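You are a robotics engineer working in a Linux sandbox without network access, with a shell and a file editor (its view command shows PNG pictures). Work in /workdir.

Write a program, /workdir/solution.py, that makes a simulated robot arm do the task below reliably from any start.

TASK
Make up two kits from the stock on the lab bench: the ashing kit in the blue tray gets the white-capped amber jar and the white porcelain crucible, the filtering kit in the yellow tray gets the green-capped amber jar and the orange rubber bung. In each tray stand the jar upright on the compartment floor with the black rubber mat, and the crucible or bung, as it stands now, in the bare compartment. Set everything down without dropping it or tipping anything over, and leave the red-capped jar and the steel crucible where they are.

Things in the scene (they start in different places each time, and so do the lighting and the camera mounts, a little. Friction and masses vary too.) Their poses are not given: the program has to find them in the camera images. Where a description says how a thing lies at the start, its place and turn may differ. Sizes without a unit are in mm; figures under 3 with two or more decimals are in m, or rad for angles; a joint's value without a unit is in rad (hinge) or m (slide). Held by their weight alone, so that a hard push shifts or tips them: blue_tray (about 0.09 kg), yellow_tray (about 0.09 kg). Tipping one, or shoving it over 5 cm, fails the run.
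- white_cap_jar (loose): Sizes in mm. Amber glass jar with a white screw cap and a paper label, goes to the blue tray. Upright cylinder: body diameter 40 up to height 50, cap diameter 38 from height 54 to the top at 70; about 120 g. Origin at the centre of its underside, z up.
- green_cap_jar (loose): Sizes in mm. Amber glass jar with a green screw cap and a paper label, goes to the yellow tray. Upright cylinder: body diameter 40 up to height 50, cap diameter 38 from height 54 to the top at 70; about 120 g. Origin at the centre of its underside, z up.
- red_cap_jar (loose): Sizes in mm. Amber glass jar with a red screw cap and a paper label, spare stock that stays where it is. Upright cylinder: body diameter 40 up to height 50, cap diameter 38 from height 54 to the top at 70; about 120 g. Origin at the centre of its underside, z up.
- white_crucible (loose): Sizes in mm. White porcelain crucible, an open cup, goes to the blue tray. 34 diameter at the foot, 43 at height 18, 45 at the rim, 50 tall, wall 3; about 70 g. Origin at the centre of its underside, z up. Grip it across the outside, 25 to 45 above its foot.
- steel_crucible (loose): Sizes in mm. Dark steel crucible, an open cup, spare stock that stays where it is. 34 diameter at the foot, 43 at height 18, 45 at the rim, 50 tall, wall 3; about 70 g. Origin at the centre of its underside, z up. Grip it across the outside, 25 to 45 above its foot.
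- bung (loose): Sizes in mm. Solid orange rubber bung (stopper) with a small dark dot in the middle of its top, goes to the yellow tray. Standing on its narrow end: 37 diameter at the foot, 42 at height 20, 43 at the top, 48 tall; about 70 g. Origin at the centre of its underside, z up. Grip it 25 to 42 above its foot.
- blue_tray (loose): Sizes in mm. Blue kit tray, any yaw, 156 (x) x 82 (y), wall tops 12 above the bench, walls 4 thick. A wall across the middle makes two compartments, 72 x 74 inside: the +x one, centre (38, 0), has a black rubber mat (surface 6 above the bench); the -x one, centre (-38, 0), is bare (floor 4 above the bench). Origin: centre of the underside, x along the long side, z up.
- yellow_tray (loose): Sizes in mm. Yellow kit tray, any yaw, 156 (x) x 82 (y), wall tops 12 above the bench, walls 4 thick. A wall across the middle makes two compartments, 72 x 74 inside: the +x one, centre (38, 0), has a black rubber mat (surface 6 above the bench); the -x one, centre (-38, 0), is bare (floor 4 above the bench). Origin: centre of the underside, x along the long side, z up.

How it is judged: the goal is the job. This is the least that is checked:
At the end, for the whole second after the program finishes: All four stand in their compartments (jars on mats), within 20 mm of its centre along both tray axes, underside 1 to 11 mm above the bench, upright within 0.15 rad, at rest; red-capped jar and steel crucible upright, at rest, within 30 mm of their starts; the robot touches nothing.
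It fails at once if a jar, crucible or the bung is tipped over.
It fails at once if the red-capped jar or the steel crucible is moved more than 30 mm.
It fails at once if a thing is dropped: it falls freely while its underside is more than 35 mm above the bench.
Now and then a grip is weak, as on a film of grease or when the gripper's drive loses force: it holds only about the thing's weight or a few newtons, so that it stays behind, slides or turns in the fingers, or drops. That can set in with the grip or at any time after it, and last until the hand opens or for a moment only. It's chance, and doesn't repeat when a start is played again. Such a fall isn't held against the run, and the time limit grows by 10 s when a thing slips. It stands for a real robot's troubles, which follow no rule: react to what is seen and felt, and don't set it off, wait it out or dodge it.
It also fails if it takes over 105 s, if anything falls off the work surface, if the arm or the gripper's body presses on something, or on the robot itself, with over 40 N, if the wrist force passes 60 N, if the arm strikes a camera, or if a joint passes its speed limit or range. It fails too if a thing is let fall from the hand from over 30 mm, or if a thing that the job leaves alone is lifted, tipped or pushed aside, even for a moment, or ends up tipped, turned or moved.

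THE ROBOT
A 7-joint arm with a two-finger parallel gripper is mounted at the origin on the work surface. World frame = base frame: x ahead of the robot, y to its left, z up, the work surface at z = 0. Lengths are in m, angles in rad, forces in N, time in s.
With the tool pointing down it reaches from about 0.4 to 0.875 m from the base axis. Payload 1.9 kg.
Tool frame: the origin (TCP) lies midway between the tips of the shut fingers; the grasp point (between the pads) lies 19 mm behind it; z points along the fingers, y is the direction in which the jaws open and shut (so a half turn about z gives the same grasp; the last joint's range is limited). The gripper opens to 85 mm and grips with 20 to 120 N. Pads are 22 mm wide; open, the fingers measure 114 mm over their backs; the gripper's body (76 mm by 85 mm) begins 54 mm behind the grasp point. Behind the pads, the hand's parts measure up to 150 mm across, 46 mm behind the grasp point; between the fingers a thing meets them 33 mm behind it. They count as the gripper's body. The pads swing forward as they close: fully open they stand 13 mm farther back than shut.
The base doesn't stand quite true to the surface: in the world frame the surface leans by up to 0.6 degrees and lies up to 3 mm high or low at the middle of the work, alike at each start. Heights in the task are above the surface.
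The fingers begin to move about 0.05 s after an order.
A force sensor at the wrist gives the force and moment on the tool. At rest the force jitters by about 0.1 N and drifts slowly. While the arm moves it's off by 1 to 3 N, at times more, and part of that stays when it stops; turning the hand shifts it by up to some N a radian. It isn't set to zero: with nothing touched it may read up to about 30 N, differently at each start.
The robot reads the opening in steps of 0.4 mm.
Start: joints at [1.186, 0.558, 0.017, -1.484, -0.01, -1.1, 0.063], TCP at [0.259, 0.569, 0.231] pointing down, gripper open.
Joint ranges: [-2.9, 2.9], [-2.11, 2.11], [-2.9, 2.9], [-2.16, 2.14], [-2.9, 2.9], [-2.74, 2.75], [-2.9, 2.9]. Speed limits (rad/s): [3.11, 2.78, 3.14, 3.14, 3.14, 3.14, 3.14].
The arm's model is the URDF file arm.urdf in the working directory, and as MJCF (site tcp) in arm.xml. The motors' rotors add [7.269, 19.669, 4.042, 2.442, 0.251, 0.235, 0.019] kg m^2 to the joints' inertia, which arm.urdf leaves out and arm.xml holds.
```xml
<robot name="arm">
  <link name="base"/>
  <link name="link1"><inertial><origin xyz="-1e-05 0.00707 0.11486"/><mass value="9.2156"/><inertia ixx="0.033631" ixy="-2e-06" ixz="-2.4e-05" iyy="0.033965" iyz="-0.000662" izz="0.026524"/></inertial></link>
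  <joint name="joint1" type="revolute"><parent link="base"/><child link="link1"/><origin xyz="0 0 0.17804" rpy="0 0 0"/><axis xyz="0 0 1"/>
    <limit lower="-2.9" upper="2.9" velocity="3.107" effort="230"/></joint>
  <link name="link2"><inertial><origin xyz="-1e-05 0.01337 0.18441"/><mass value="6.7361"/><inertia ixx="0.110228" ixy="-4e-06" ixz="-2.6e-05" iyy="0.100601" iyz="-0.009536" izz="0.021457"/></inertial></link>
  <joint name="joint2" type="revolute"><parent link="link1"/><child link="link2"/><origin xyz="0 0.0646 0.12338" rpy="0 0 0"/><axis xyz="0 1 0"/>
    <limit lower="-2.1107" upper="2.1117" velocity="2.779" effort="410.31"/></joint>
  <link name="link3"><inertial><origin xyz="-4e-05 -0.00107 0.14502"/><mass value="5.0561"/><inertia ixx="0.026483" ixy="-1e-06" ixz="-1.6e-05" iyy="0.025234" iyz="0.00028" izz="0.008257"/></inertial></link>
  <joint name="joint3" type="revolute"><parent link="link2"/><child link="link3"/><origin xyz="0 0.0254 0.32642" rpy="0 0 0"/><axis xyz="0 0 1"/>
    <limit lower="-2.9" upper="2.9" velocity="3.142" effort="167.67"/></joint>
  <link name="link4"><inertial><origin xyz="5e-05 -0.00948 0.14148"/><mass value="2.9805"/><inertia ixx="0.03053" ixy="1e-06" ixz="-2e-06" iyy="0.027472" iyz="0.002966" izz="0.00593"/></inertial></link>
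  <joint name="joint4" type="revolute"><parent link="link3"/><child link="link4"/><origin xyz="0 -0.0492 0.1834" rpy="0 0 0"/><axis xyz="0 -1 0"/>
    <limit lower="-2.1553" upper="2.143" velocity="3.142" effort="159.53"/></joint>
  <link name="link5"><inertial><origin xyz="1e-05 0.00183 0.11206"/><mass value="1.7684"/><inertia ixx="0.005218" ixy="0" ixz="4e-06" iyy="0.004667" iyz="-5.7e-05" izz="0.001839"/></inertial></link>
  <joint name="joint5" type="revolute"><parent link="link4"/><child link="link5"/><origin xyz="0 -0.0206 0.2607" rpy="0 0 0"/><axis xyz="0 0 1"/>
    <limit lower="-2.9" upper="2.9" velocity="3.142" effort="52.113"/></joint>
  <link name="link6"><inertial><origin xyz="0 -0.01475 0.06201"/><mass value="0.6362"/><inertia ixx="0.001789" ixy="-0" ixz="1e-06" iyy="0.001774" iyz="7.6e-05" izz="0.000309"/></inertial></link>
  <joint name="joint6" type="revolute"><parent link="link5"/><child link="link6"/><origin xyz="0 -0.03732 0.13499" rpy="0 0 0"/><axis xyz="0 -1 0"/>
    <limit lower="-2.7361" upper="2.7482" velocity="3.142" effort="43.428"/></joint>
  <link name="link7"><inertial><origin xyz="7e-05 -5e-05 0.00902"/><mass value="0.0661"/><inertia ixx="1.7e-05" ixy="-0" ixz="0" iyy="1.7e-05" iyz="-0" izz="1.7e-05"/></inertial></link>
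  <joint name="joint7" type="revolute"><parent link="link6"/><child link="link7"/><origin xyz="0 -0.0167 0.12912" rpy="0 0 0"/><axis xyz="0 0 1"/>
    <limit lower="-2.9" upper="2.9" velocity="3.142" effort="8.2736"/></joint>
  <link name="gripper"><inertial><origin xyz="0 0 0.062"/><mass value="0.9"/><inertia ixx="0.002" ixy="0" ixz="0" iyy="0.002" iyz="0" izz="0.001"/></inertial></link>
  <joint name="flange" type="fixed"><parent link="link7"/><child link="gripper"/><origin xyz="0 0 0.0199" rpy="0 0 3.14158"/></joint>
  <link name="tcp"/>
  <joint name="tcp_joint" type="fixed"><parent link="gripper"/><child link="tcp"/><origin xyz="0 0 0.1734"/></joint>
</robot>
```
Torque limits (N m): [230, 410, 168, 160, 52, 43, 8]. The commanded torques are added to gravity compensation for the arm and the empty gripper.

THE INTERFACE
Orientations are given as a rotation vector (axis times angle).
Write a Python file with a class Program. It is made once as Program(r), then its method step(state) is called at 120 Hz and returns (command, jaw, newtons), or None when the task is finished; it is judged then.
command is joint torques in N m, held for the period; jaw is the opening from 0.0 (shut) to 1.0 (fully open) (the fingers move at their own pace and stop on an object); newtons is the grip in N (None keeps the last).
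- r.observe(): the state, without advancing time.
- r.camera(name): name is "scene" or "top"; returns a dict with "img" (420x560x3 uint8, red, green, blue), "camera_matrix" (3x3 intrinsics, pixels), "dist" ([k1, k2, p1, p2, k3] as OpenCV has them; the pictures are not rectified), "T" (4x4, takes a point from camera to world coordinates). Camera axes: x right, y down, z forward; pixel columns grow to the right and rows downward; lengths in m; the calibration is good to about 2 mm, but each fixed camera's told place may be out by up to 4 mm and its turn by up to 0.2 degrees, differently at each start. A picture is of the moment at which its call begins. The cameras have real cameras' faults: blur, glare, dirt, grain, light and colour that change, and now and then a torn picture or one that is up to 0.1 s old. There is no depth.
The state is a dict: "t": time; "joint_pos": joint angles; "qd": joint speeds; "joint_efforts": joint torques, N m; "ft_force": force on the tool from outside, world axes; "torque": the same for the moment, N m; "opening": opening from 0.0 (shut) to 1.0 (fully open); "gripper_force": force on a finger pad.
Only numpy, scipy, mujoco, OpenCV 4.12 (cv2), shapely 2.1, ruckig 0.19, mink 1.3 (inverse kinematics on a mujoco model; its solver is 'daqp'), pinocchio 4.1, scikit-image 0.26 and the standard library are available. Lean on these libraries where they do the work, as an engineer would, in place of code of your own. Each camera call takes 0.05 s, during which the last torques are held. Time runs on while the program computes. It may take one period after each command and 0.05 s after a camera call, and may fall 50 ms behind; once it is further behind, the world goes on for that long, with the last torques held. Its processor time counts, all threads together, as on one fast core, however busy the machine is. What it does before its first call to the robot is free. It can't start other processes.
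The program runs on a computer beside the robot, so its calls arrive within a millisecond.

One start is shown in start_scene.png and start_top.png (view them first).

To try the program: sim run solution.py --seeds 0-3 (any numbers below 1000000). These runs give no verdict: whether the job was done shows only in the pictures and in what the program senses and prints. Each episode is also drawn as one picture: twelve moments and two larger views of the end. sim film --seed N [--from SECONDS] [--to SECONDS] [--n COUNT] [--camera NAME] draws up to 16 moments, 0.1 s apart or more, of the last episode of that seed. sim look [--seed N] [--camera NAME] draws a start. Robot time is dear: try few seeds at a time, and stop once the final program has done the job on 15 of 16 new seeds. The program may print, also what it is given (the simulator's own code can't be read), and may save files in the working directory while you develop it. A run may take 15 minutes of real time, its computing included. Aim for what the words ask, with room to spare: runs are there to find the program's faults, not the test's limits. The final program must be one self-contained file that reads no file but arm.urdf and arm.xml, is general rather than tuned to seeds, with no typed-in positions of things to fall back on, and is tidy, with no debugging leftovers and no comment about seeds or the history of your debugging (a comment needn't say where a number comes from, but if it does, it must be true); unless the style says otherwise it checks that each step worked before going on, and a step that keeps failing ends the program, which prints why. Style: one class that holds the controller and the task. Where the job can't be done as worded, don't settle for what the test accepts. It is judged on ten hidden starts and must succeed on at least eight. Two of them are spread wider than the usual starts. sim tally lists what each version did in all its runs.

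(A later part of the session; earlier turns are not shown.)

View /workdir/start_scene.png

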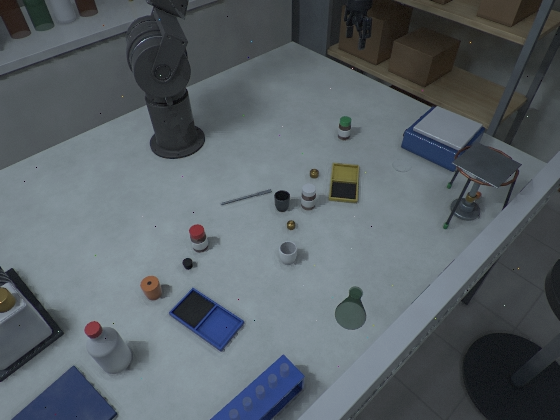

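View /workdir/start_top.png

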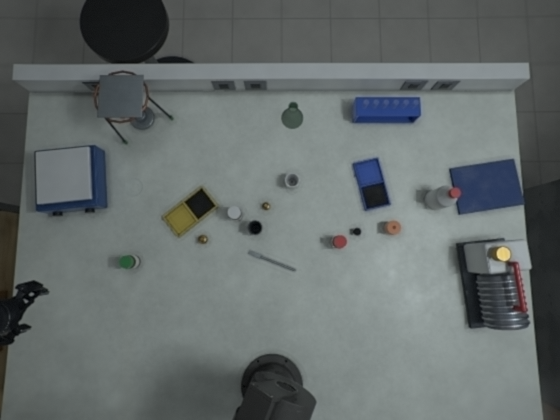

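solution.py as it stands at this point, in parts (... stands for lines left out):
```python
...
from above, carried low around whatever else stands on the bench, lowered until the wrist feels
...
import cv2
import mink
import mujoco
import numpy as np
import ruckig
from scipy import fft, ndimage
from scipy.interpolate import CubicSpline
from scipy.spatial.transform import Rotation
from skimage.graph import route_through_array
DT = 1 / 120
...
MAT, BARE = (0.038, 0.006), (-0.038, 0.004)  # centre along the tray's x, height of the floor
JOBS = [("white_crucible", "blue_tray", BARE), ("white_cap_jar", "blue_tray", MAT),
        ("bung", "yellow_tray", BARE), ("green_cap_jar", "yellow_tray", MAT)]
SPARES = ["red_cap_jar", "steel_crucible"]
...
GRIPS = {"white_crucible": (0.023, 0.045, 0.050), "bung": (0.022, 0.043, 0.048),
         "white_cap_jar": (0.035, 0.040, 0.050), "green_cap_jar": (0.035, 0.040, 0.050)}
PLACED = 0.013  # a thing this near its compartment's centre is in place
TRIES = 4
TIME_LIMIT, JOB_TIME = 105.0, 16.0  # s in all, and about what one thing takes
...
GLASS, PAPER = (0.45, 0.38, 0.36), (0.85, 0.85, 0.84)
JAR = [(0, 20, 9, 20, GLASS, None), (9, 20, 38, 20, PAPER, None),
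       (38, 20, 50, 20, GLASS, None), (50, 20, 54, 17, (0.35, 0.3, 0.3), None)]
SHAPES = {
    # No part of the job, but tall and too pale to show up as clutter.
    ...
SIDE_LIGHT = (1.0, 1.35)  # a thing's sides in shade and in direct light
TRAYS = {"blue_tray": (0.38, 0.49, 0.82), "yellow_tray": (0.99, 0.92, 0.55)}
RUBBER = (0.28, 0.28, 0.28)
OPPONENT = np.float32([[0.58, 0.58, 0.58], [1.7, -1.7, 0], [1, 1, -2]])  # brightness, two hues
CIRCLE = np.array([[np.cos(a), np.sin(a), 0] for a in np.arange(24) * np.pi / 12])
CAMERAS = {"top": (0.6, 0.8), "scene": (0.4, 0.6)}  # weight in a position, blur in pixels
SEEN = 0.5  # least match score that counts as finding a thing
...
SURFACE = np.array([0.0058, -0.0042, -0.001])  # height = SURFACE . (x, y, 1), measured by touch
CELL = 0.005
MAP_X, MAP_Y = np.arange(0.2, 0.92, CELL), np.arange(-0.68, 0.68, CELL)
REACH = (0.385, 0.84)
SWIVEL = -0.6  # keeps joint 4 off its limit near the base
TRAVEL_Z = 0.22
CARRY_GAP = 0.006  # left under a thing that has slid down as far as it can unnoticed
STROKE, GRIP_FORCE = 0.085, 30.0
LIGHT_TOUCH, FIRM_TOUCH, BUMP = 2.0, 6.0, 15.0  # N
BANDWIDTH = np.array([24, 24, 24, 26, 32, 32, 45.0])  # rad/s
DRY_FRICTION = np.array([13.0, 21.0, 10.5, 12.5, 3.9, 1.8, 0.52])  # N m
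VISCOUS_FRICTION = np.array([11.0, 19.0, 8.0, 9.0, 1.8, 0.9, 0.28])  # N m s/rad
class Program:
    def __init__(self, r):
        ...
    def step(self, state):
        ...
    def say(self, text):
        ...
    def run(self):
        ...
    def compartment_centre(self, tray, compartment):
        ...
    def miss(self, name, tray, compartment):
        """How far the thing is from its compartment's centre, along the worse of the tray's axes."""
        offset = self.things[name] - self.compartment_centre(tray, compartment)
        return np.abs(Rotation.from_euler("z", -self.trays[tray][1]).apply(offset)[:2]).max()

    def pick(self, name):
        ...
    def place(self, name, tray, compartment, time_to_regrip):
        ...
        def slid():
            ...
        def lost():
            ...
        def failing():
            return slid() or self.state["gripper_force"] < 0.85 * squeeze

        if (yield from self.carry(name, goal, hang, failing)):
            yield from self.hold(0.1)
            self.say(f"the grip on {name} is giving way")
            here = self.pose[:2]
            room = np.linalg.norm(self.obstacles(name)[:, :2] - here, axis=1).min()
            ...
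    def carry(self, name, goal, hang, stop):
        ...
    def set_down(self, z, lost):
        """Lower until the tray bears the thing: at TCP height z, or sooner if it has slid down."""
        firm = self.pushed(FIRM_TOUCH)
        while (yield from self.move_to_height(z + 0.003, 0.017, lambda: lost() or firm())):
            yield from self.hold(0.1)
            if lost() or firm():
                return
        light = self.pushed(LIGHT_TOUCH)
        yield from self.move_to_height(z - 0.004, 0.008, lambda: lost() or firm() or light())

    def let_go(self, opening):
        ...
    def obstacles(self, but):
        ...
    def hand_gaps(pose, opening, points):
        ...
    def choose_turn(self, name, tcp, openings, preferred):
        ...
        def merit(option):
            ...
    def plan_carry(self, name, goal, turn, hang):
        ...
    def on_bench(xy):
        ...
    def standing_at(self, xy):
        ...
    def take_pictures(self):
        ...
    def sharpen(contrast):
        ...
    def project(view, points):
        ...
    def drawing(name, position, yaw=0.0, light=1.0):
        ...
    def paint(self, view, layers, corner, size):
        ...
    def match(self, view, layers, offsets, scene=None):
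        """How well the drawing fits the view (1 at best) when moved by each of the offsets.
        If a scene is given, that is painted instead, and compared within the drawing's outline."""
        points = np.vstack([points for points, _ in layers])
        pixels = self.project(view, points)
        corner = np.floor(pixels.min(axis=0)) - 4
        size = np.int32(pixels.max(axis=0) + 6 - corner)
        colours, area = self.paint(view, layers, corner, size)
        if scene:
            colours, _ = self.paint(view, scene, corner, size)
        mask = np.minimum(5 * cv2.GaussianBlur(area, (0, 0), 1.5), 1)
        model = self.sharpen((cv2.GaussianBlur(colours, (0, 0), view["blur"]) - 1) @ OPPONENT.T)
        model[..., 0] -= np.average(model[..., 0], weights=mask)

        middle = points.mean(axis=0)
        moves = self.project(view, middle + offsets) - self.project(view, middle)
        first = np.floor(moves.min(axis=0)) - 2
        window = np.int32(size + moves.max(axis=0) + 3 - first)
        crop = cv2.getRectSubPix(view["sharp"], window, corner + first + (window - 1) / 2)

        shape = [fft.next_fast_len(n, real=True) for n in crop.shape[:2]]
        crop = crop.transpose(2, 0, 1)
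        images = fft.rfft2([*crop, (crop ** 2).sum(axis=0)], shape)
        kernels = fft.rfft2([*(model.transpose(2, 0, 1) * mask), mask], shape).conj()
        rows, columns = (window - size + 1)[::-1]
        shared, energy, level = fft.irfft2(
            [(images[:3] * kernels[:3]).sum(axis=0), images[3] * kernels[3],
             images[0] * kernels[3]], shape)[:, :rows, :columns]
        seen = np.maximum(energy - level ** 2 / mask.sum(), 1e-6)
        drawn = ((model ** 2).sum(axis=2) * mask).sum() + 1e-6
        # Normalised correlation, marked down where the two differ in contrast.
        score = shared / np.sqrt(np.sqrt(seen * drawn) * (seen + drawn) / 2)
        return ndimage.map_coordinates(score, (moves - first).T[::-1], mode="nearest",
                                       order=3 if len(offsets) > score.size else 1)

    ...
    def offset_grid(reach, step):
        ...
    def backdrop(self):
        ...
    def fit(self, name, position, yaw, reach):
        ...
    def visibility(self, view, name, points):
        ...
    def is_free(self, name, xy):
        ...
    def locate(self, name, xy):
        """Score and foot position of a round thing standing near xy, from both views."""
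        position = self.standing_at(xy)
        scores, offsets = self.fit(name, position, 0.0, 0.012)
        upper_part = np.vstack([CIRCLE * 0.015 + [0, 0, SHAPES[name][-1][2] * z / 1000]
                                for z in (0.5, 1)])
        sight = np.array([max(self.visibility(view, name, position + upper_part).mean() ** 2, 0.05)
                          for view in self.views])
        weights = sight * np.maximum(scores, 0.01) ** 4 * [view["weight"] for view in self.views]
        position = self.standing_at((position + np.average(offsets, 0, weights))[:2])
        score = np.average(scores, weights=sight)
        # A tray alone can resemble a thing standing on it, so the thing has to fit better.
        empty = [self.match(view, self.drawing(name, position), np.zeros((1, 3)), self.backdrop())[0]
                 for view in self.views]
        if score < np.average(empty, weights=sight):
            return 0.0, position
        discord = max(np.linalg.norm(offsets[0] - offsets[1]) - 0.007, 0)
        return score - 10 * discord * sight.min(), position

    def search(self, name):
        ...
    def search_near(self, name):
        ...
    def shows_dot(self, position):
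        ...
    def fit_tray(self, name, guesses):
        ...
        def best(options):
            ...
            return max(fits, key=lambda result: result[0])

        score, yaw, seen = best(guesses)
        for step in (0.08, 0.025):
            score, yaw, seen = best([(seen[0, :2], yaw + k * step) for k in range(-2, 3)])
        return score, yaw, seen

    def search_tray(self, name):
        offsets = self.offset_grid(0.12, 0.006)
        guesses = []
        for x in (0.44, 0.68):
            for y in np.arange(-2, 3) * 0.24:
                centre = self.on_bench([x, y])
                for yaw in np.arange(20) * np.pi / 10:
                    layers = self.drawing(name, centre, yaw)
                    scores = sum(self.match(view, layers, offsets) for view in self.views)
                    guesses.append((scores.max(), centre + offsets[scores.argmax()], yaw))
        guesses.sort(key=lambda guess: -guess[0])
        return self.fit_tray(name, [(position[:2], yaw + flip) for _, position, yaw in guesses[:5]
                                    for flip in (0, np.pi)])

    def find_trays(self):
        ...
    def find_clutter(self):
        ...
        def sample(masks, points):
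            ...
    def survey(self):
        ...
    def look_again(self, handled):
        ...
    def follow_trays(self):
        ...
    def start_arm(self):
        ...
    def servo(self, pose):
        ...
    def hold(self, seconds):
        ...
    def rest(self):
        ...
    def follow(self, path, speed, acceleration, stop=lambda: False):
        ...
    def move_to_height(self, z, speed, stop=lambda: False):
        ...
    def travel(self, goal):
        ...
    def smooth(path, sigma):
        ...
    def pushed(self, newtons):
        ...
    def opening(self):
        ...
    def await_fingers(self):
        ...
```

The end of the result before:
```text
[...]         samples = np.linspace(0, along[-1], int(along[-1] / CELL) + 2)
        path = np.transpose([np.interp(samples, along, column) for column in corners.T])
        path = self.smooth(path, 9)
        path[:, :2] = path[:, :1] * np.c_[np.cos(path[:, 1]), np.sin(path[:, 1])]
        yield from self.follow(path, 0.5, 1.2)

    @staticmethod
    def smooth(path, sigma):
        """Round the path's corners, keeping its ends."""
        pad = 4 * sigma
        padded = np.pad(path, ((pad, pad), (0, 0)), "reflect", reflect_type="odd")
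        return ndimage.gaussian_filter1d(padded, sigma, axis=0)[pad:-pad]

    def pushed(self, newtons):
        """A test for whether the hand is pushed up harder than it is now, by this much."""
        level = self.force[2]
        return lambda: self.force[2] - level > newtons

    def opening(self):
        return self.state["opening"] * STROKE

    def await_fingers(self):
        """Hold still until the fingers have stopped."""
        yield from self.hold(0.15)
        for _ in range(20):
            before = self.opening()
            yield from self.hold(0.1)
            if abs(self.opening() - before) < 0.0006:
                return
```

```bash
cd /workdir; python - <<'E'
s=open('solution.py').read()
def rep(a,b):
    global s
    assert s.count(a)==1,a
    s=s.replace(a,b)
rep("        if scene:\n","        if scene is not None:\n")
rep("How far the thing is from its compartment's centre, along the worse of the tray's axes.","The thing's distance from its compartment's centre along the tray's worse axis.")
rep("""        empty = [self.match(view, self.drawing(name, position), np.zeros((1, 3)), self.backdrop())[0]
                 for view in self.views]
""","""        outline, trays = self.drawing(name, position), self.backdrop()
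        empty = [self.match(view, outline, np.zeros((1, 3)), trays)[0] for view in self.views]
""")
rep('"""Lower until the tray bears the thing: at TCP height z, or sooner if it has slid down."""','"""Lower until the thing stands: at TCP height z, or sooner if it has slid down."""')
rep("    def search_tray(self, name):\n",'    def search_tray(self, name):\n        """The same without a guess, from a sweep of the bench."""\n')
rep("        shape = [fft.next","        # Sums under the mask, for all moves at once.\n        shape = [fft.next")
rep("            room = np.linalg.norm(self.obstacles","            # Put it down for a fresh grip if it can stand here; otherwise go on to the tray.\n            room = np.linalg.norm(self.obstacles")
open('solution.py','w').write(s)
E
time sim run solution.py --seeds 100-107 | tee r1.txt; sim tally | tail -2
```

```text
seed 100: ran (71.11 s, 3.82 s of it while the program computed)
  peaks (forces smoothed over 0.04 s; joint_speed as a share of its limit): {'wrist_N': 18.58, 'joint_speed': 0.34}
  printed:
     18.9 s  white_crucible stands 1 mm from its place
     34.9 s  white_cap_jar stands 1 mm from its place
     52.3 s  bung stands 3 mm from its place
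     69.3 s  green_cap_jar stands 1 mm from its place
     69.3 s  both kits are made up
seed 101: ran (57.48 s, 3.62 s of it while the program computed)
  peaks (forces smoothed over 0.04 s; joint_speed as a share of its limit): {'wrist_N': 19.93, 'joint_speed': 0.31}
  printed:
     16.1 s  white_crucible stands 2 mm from its place
     30.2 s  white_cap_jar stands 1 mm from its place
     42.8 s  bung stands 1 mm from its place
     55.7 s  green_cap_jar stands 1 mm from its place
     55.7 s  both kits are made up
seed 102: ran (62.68 s, 3.72 s of it while the program computed)
  peaks (forces smoothed over 0.04 s; joint_speed as a share of its limit): {'wrist_N': 15.59, 'joint_speed': 0.34}
  printed:
     17.9 s  white_crucible stands 4 mm from its place
     34.1 s  white_cap_jar stands 5 mm from its place
     47.6 s  bung stands 2 mm from its place
     60.9 s  green_cap_jar stands 3 mm from its place
     60.9 s  both kits are made up
seed 103: ran (67.63 s, 4.49 s of it while the program computed)
  peaks (forces smoothed over 0.04 s; joint_speed as a share of its limit): {'wrist_N': 20.37, 'joint_speed': 0.29}
  printed:
     18.2 s  white_crucible stands 2 mm from its place
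     30.9 s  white_cap_jar stands 2 mm from its place
     34.8 s  the grip on bung is giving way
     39.0 s  bung stands 166 mm from its place
     51.3 s  bung stands 2 mm from its place
     65.9 s  green_cap_jar stands 4 mm from its place
     65.9 s  both kits are made up
seed 104: ran (59.77 s, 3.96 s of it while the program computed)
  peaks (forces smoothed over 0.04 s; joint_speed as a share of its limit): {'wrist_N': 18.53, 'joint_speed': 0.29}
  printed:
     15.4 s  white_crucible stands 3 mm from its place
     30.8 s  white_cap_jar stands 2 mm from its place
     43.5 s  bung stands 2 mm from its place
     57.9 s  green_cap_jar stands 1 mm from its place
     57.9 s  both kits are made up
seed 105: ran (60.82 s, 3.92 s of it while the program computed)
  peaks (forces smoothed over 0.04 s; joint_speed as a share of its limit): {'wrist_N': 16.71, 'joint_speed': 0.26}
  printed:
     15.2 s  white_crucible stands 4 mm from its place
     33.2 s  white_cap_jar stands 5 mm from its place
     46.5 s  bung stands 3 mm from its place
     58.9 s  green_cap_jar stands 3 mm from its place
     58.9 s  both kits are made up
seed 106: ran (60.59 s, 4.02 s of it while the program computed)
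  peaks (forces smoothed over 0.04 s; joint_speed as a share of its limit): {'wrist_N': 20.7, 'joint_speed': 0.3}
  printed:
     17.4 s  white_crucible stands 1 mm from its place
     31.7 s  white_cap_jar stands 1 mm from its place
     47.0 s  bung stands 1 mm from its place
     58.8 s  green_cap_jar stands 2 mm from its place
     58.8 s  both kits are made up
seed 107: ran (59.12 s, 4.07 s of it while the program computed)
  peaks (forces smoothed over 0.04 s; joint_speed as a share of its limit): {'wrist_N': 18.4, 'joint_speed': 0.37}
  printed:
     14.8 s  white_crucible stands 4 mm from its place
     28.6 s  white_cap_jar stands 4 mm from its place
     44.0 s  bung stands 4 mm from its place
     57.4 s  green_cap_jar stands 2 mm from its place
     57.4 s  both kits are made up
seed 100 drawn, picture: /workdir/pics/film_39_100.png
seed 101 drawn, picture: /workdir/pics/film_39_101.png
seed 102 drawn, picture: /workdir/pics/film_39_102.png
seed 103 drawn, picture: /workdir/pics/film_39_103.png
seed 104 drawn, picture: /workdir/pics/film_39_104.png
seed 105 drawn, picture: /workdir/pics/film_39_105.png
seed 106 drawn, picture: /workdir/pics/film_39_106.png
seed 107 drawn, picture: /workdir/pics/film_39_107.png
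8 run
version 7, dev.py: 3 runs, on seeds 20-22; peak wrist force 24 N, highest fall 38 mm, largest shift of a thing to be left alone 7 mm
version 8, solution.py as it stands: 8 runs, on seeds 100-107; peak wrist force 21 N, highest fall 0 mm, largest shift of a thing to be left alone 0 mm

real	9m51.271s
user	0m0.054s
sys	0m0.036s
```

```bash
cd /workdir; cat > ends.py <<'E'
import cv2,glob,sys,numpy as np
ims=[]
for s in sys.argv[1:]:
    im=cv2.imread(sorted(glob.glob(f'pics/film_*_{s}.png'))[-1])[675:]
    x=cv2.resize(np.hstack([im[100:300,110:500],im[130:330,700:1090]]),None,fx=1.28,fy=1.28,interpolation=cv2.INTER_CUBIC)
    x=cv2.convertScaleAbs(x,alpha=135/x.mean()); cv2.putText(x,s,(5,20),0,.7,(0,255,255),2); ims.append(x)
cv2.imwrite('z.png',np.vstack([np.hstack(ims[i:i+2]) for i in range(0,len(ims),2)]))
E
python ends.py 100 101 102 103 104 105 106 107; cp z.png z1.png; sim run solution.py --seeds 108-115 | tee r2.txt | grep -v drawn; sim tally | tail -1; python ends.py 108 109 110 111 112 113 114 115
```

View /workdir/z1.png

View /workdir/z.png

```text
seed 108: ran (61.13 s, 3.88 s of it while the program computed)
  peaks (forces smoothed over 0.04 s; joint_speed as a share of its limit): {'wrist_N': 22.59, 'joint_speed': 0.41}
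  printed:
     16.6 s  white_crucible stands 1 mm from its place
     30.2 s  white_cap_jar stands 1 mm from its place
     45.2 s  bung stands 1 mm from its place
     59.4 s  green_cap_jar stands 1 mm from its place
     59.4 s  both kits are made up
seed 109: ran (56.23 s, 3.97 s of it while the program computed)
  peaks (forces smoothed over 0.04 s; joint_speed as a share of its limit): {'wrist_N': 17.24, 'joint_speed': 0.38}
  printed:
     15.9 s  white_crucible stands 4 mm from its place
     29.2 s  white_cap_jar stands 2 mm from its place
     43.7 s  bung stands 1 mm from its place
     54.5 s  green_cap_jar stands 1 mm from its place
     54.5 s  both kits are made up
seed 110: ran (75.71 s, 5.07 s of it while the program computed)
  peaks (forces smoothed over 0.04 s; joint_speed as a share of its limit): {'wrist_N': 16.2, 'joint_speed': 0.34}
  printed:
      6.8 s  the grip on white_crucible is giving way
     10.9 s  white_crucible stands 290 mm from its place
     27.5 s  white_crucible stands 2 mm from its place
     43.7 s  white_cap_jar stands 1 mm from its place
     61.1 s  bung stands 1 mm from its place
     73.9 s  giving up: cannot see green_cap_jar standing where it was left
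seed 111: ran (74.1 s, 4.19 s of it while the program computed)
  peaks (forces smoothed over 0.04 s; joint_speed as a share of its limit): {'wrist_N': 22.74, 'joint_speed': 0.31}
  printed:
     15.6 s  white_crucible stands 3 mm from its place
     20.9 s  the grip on white_cap_jar is giving way
     25.9 s  white_cap_jar stands 498 mm from its place
     44.6 s  white_cap_jar stands 1 mm from its place
     58.8 s  bung stands 4 mm from its place
     72.3 s  green_cap_jar stands 4 mm from its place
     72.3 s  both kits are made up
seed 112: ran (60.55 s, 3.66 s of it while the program computed)
  peaks (forces smoothed over 0.04 s; joint_speed as a share of its limit): {'wrist_N': 21.58, 'joint_speed': 0.34}
  printed:
     15.7 s  white_crucible stands 2 mm from its place
     30.0 s  white_cap_jar stands 2 mm from its place
     44.8 s  bung stands 2 mm from its place
     58.8 s  green_cap_jar stands 2 mm from its place
     58.8 s  both kits are made up
seed 113: ran (69.85 s, 4.22 s of it while the program computed)
  peaks (forces smoothed over 0.04 s; joint_speed as a share of its limit): {'wrist_N': 20.92, 'joint_speed': 0.41}
  printed:
      7.1 s  the grip on white_crucible is giving way
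     12.1 s  white_crucible stands 280 mm from its place
     26.0 s  white_crucible stands 3 mm from its place
     38.1 s  white_cap_jar stands 2 mm from its place
     53.8 s  bung stands 2 mm from its place
     68.1 s  green_cap_jar stands 2 mm from its place
     68.1 s  both kits are made up
seed 114: ran (80.87 s, 4.65 s of it while the program computed)
  peaks (forces smoothed over 0.04 s; joint_speed as a share of its limit): {'wrist_N': 23.47, 'joint_speed': 0.66}
  printed:
     17.8 s  white_crucible stands 1 mm from its place
     28.4 s  white_cap_jar stands 451 mm from its place
     32.1 s  the grip on white_cap_jar is giving way
     35.7 s  white_cap_jar stands 456 mm from its place
     52.7 s  white_cap_jar stands 2 mm from its place
     67.5 s  bung stands 3 mm from its place
     79.1 s  green_cap_jar stands 1 mm from its place
     79.1 s  both kits are made up
seed 115: ran (69.29 s, 4.33 s of it while the program computed)
  peaks (forces smoothed over 0.04 s; joint_speed as a share of its limit): {'wrist_N': 16.57, 'joint_speed': 0.3}
  printed:
     19.2 s  white_crucible stands 1 mm from its place
     32.8 s  white_cap_jar stands 1 mm from its place
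     45.4 s  bung stands 2 mm from its place
     50.0 s  the grip on green_cap_jar is giving way
     54.9 s  green_cap_jar stands 285 mm from its place
     67.6 s  green_cap_jar stands 0 mm from its place
     67.6 s  both kits are made up
8 run
version 8, solution.py as it stands: 16 runs, on seeds 100-115; peak wrist force 24 N, highest fall 2 mm, largest shift of a thing to be left alone 0 mm
```

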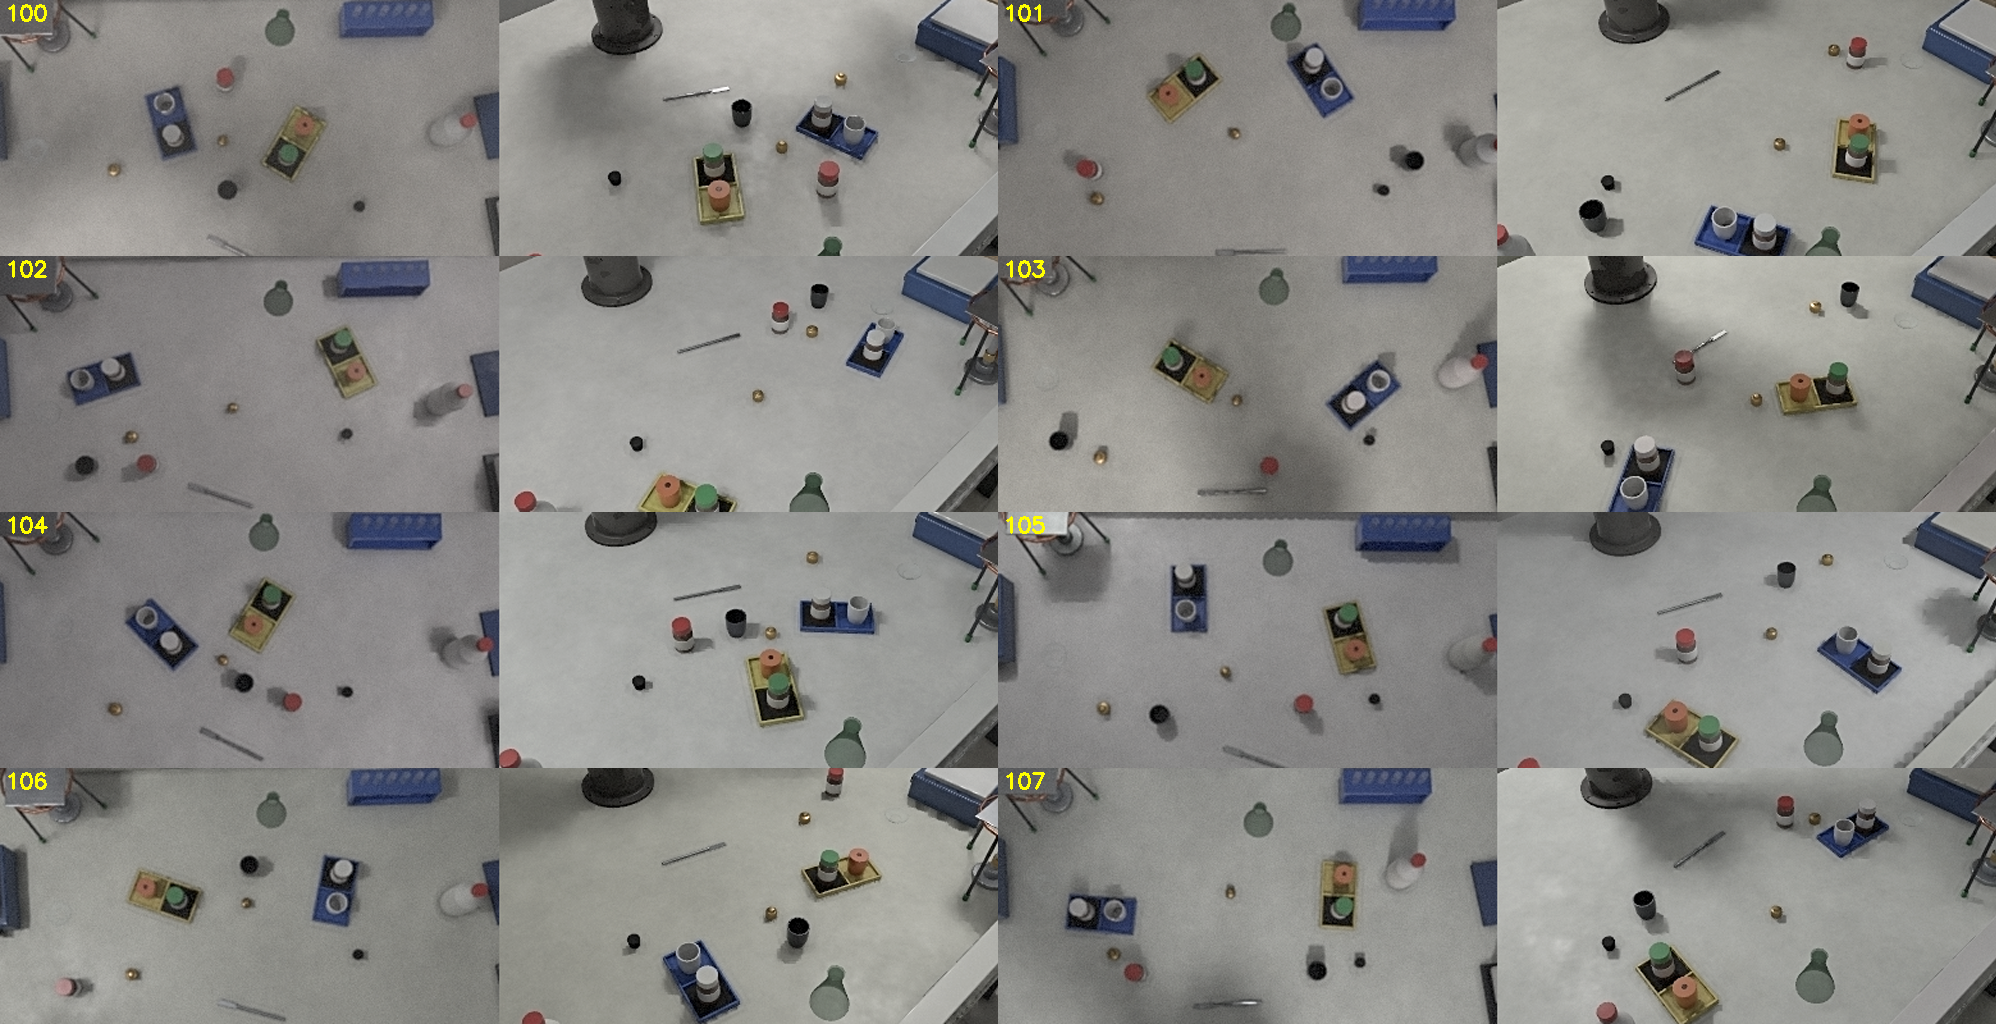

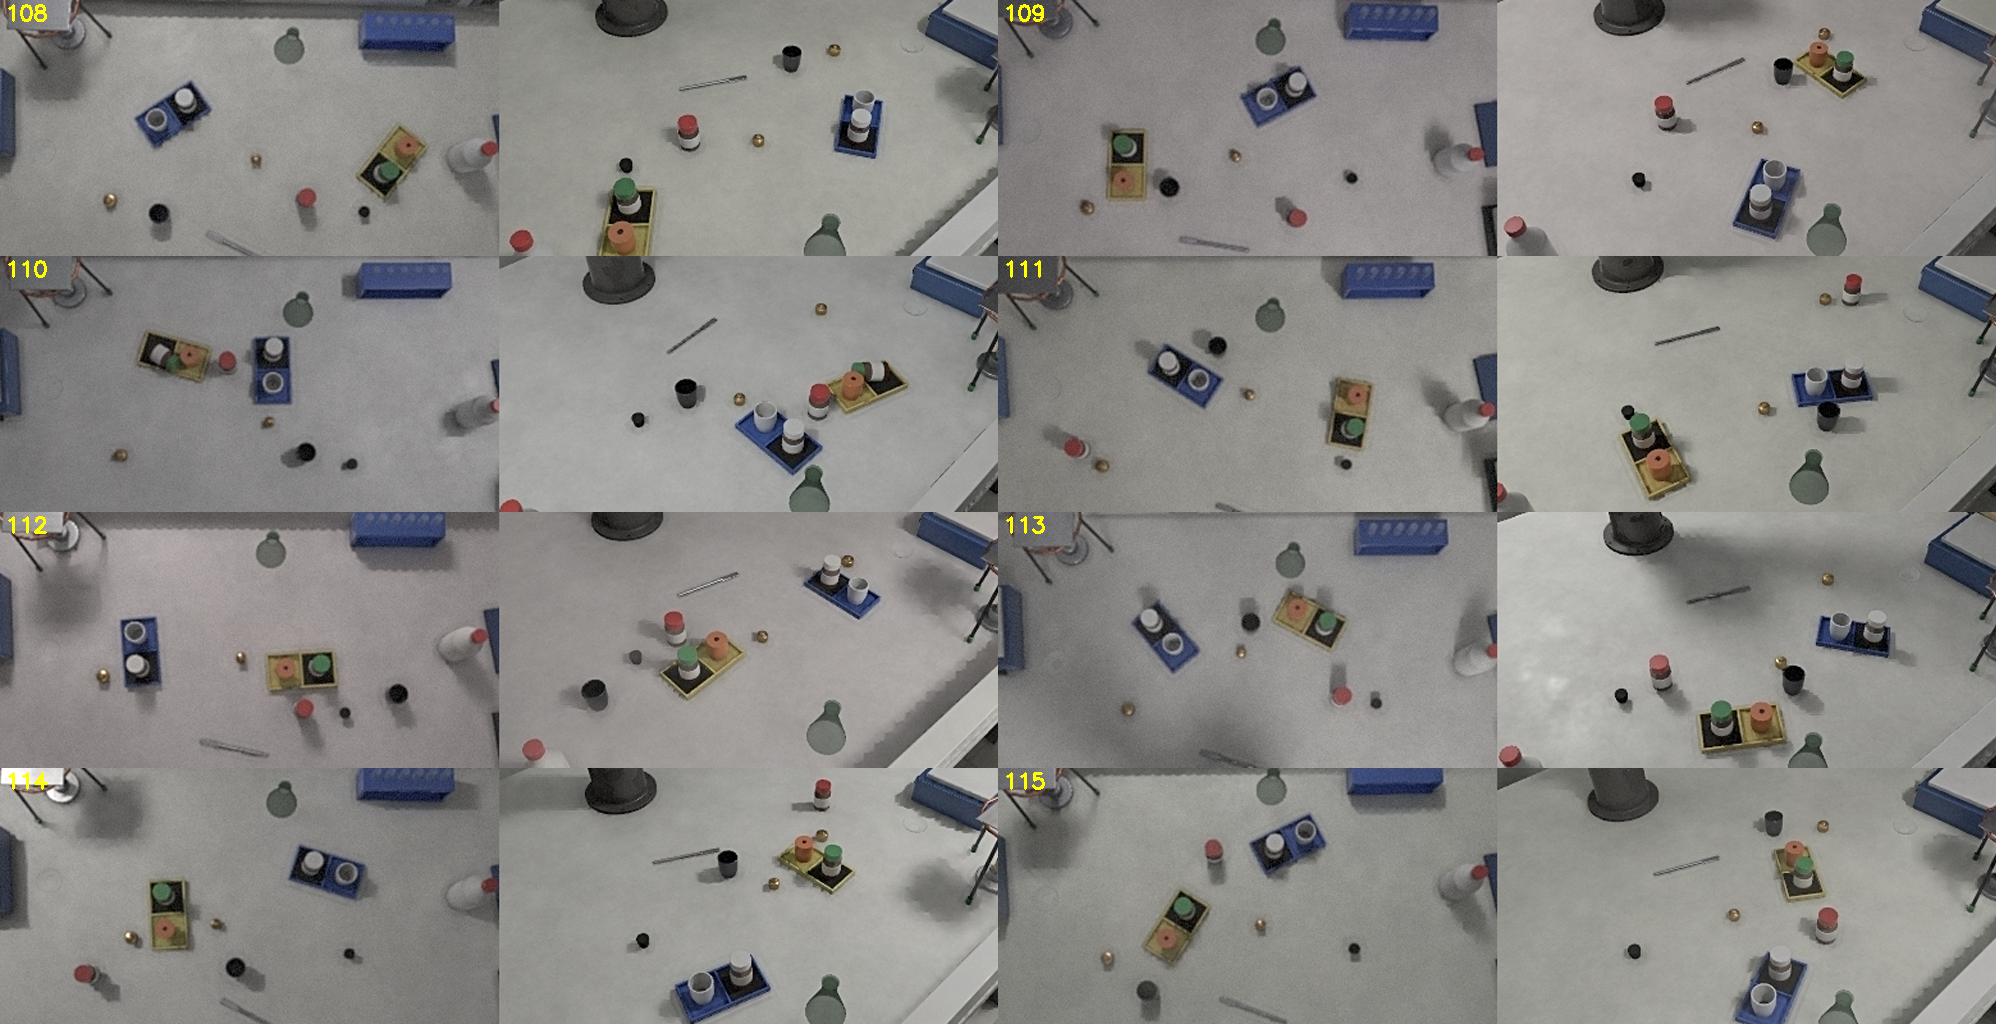

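```bash
cd /workdir; sim film --seed 110 --from 63.5 --to 71 --n 16 --camera scene; sim film --seed 114 --from 19.5 --to 27 --n 16 --camera scene
```

```text
picture: /workdir/pics/part_0_110.png
picture: /workdir/pics/part_1_114.png
```

View /workdir/pics/part_0_110.png

View /workdir/pics/part_1_114.png

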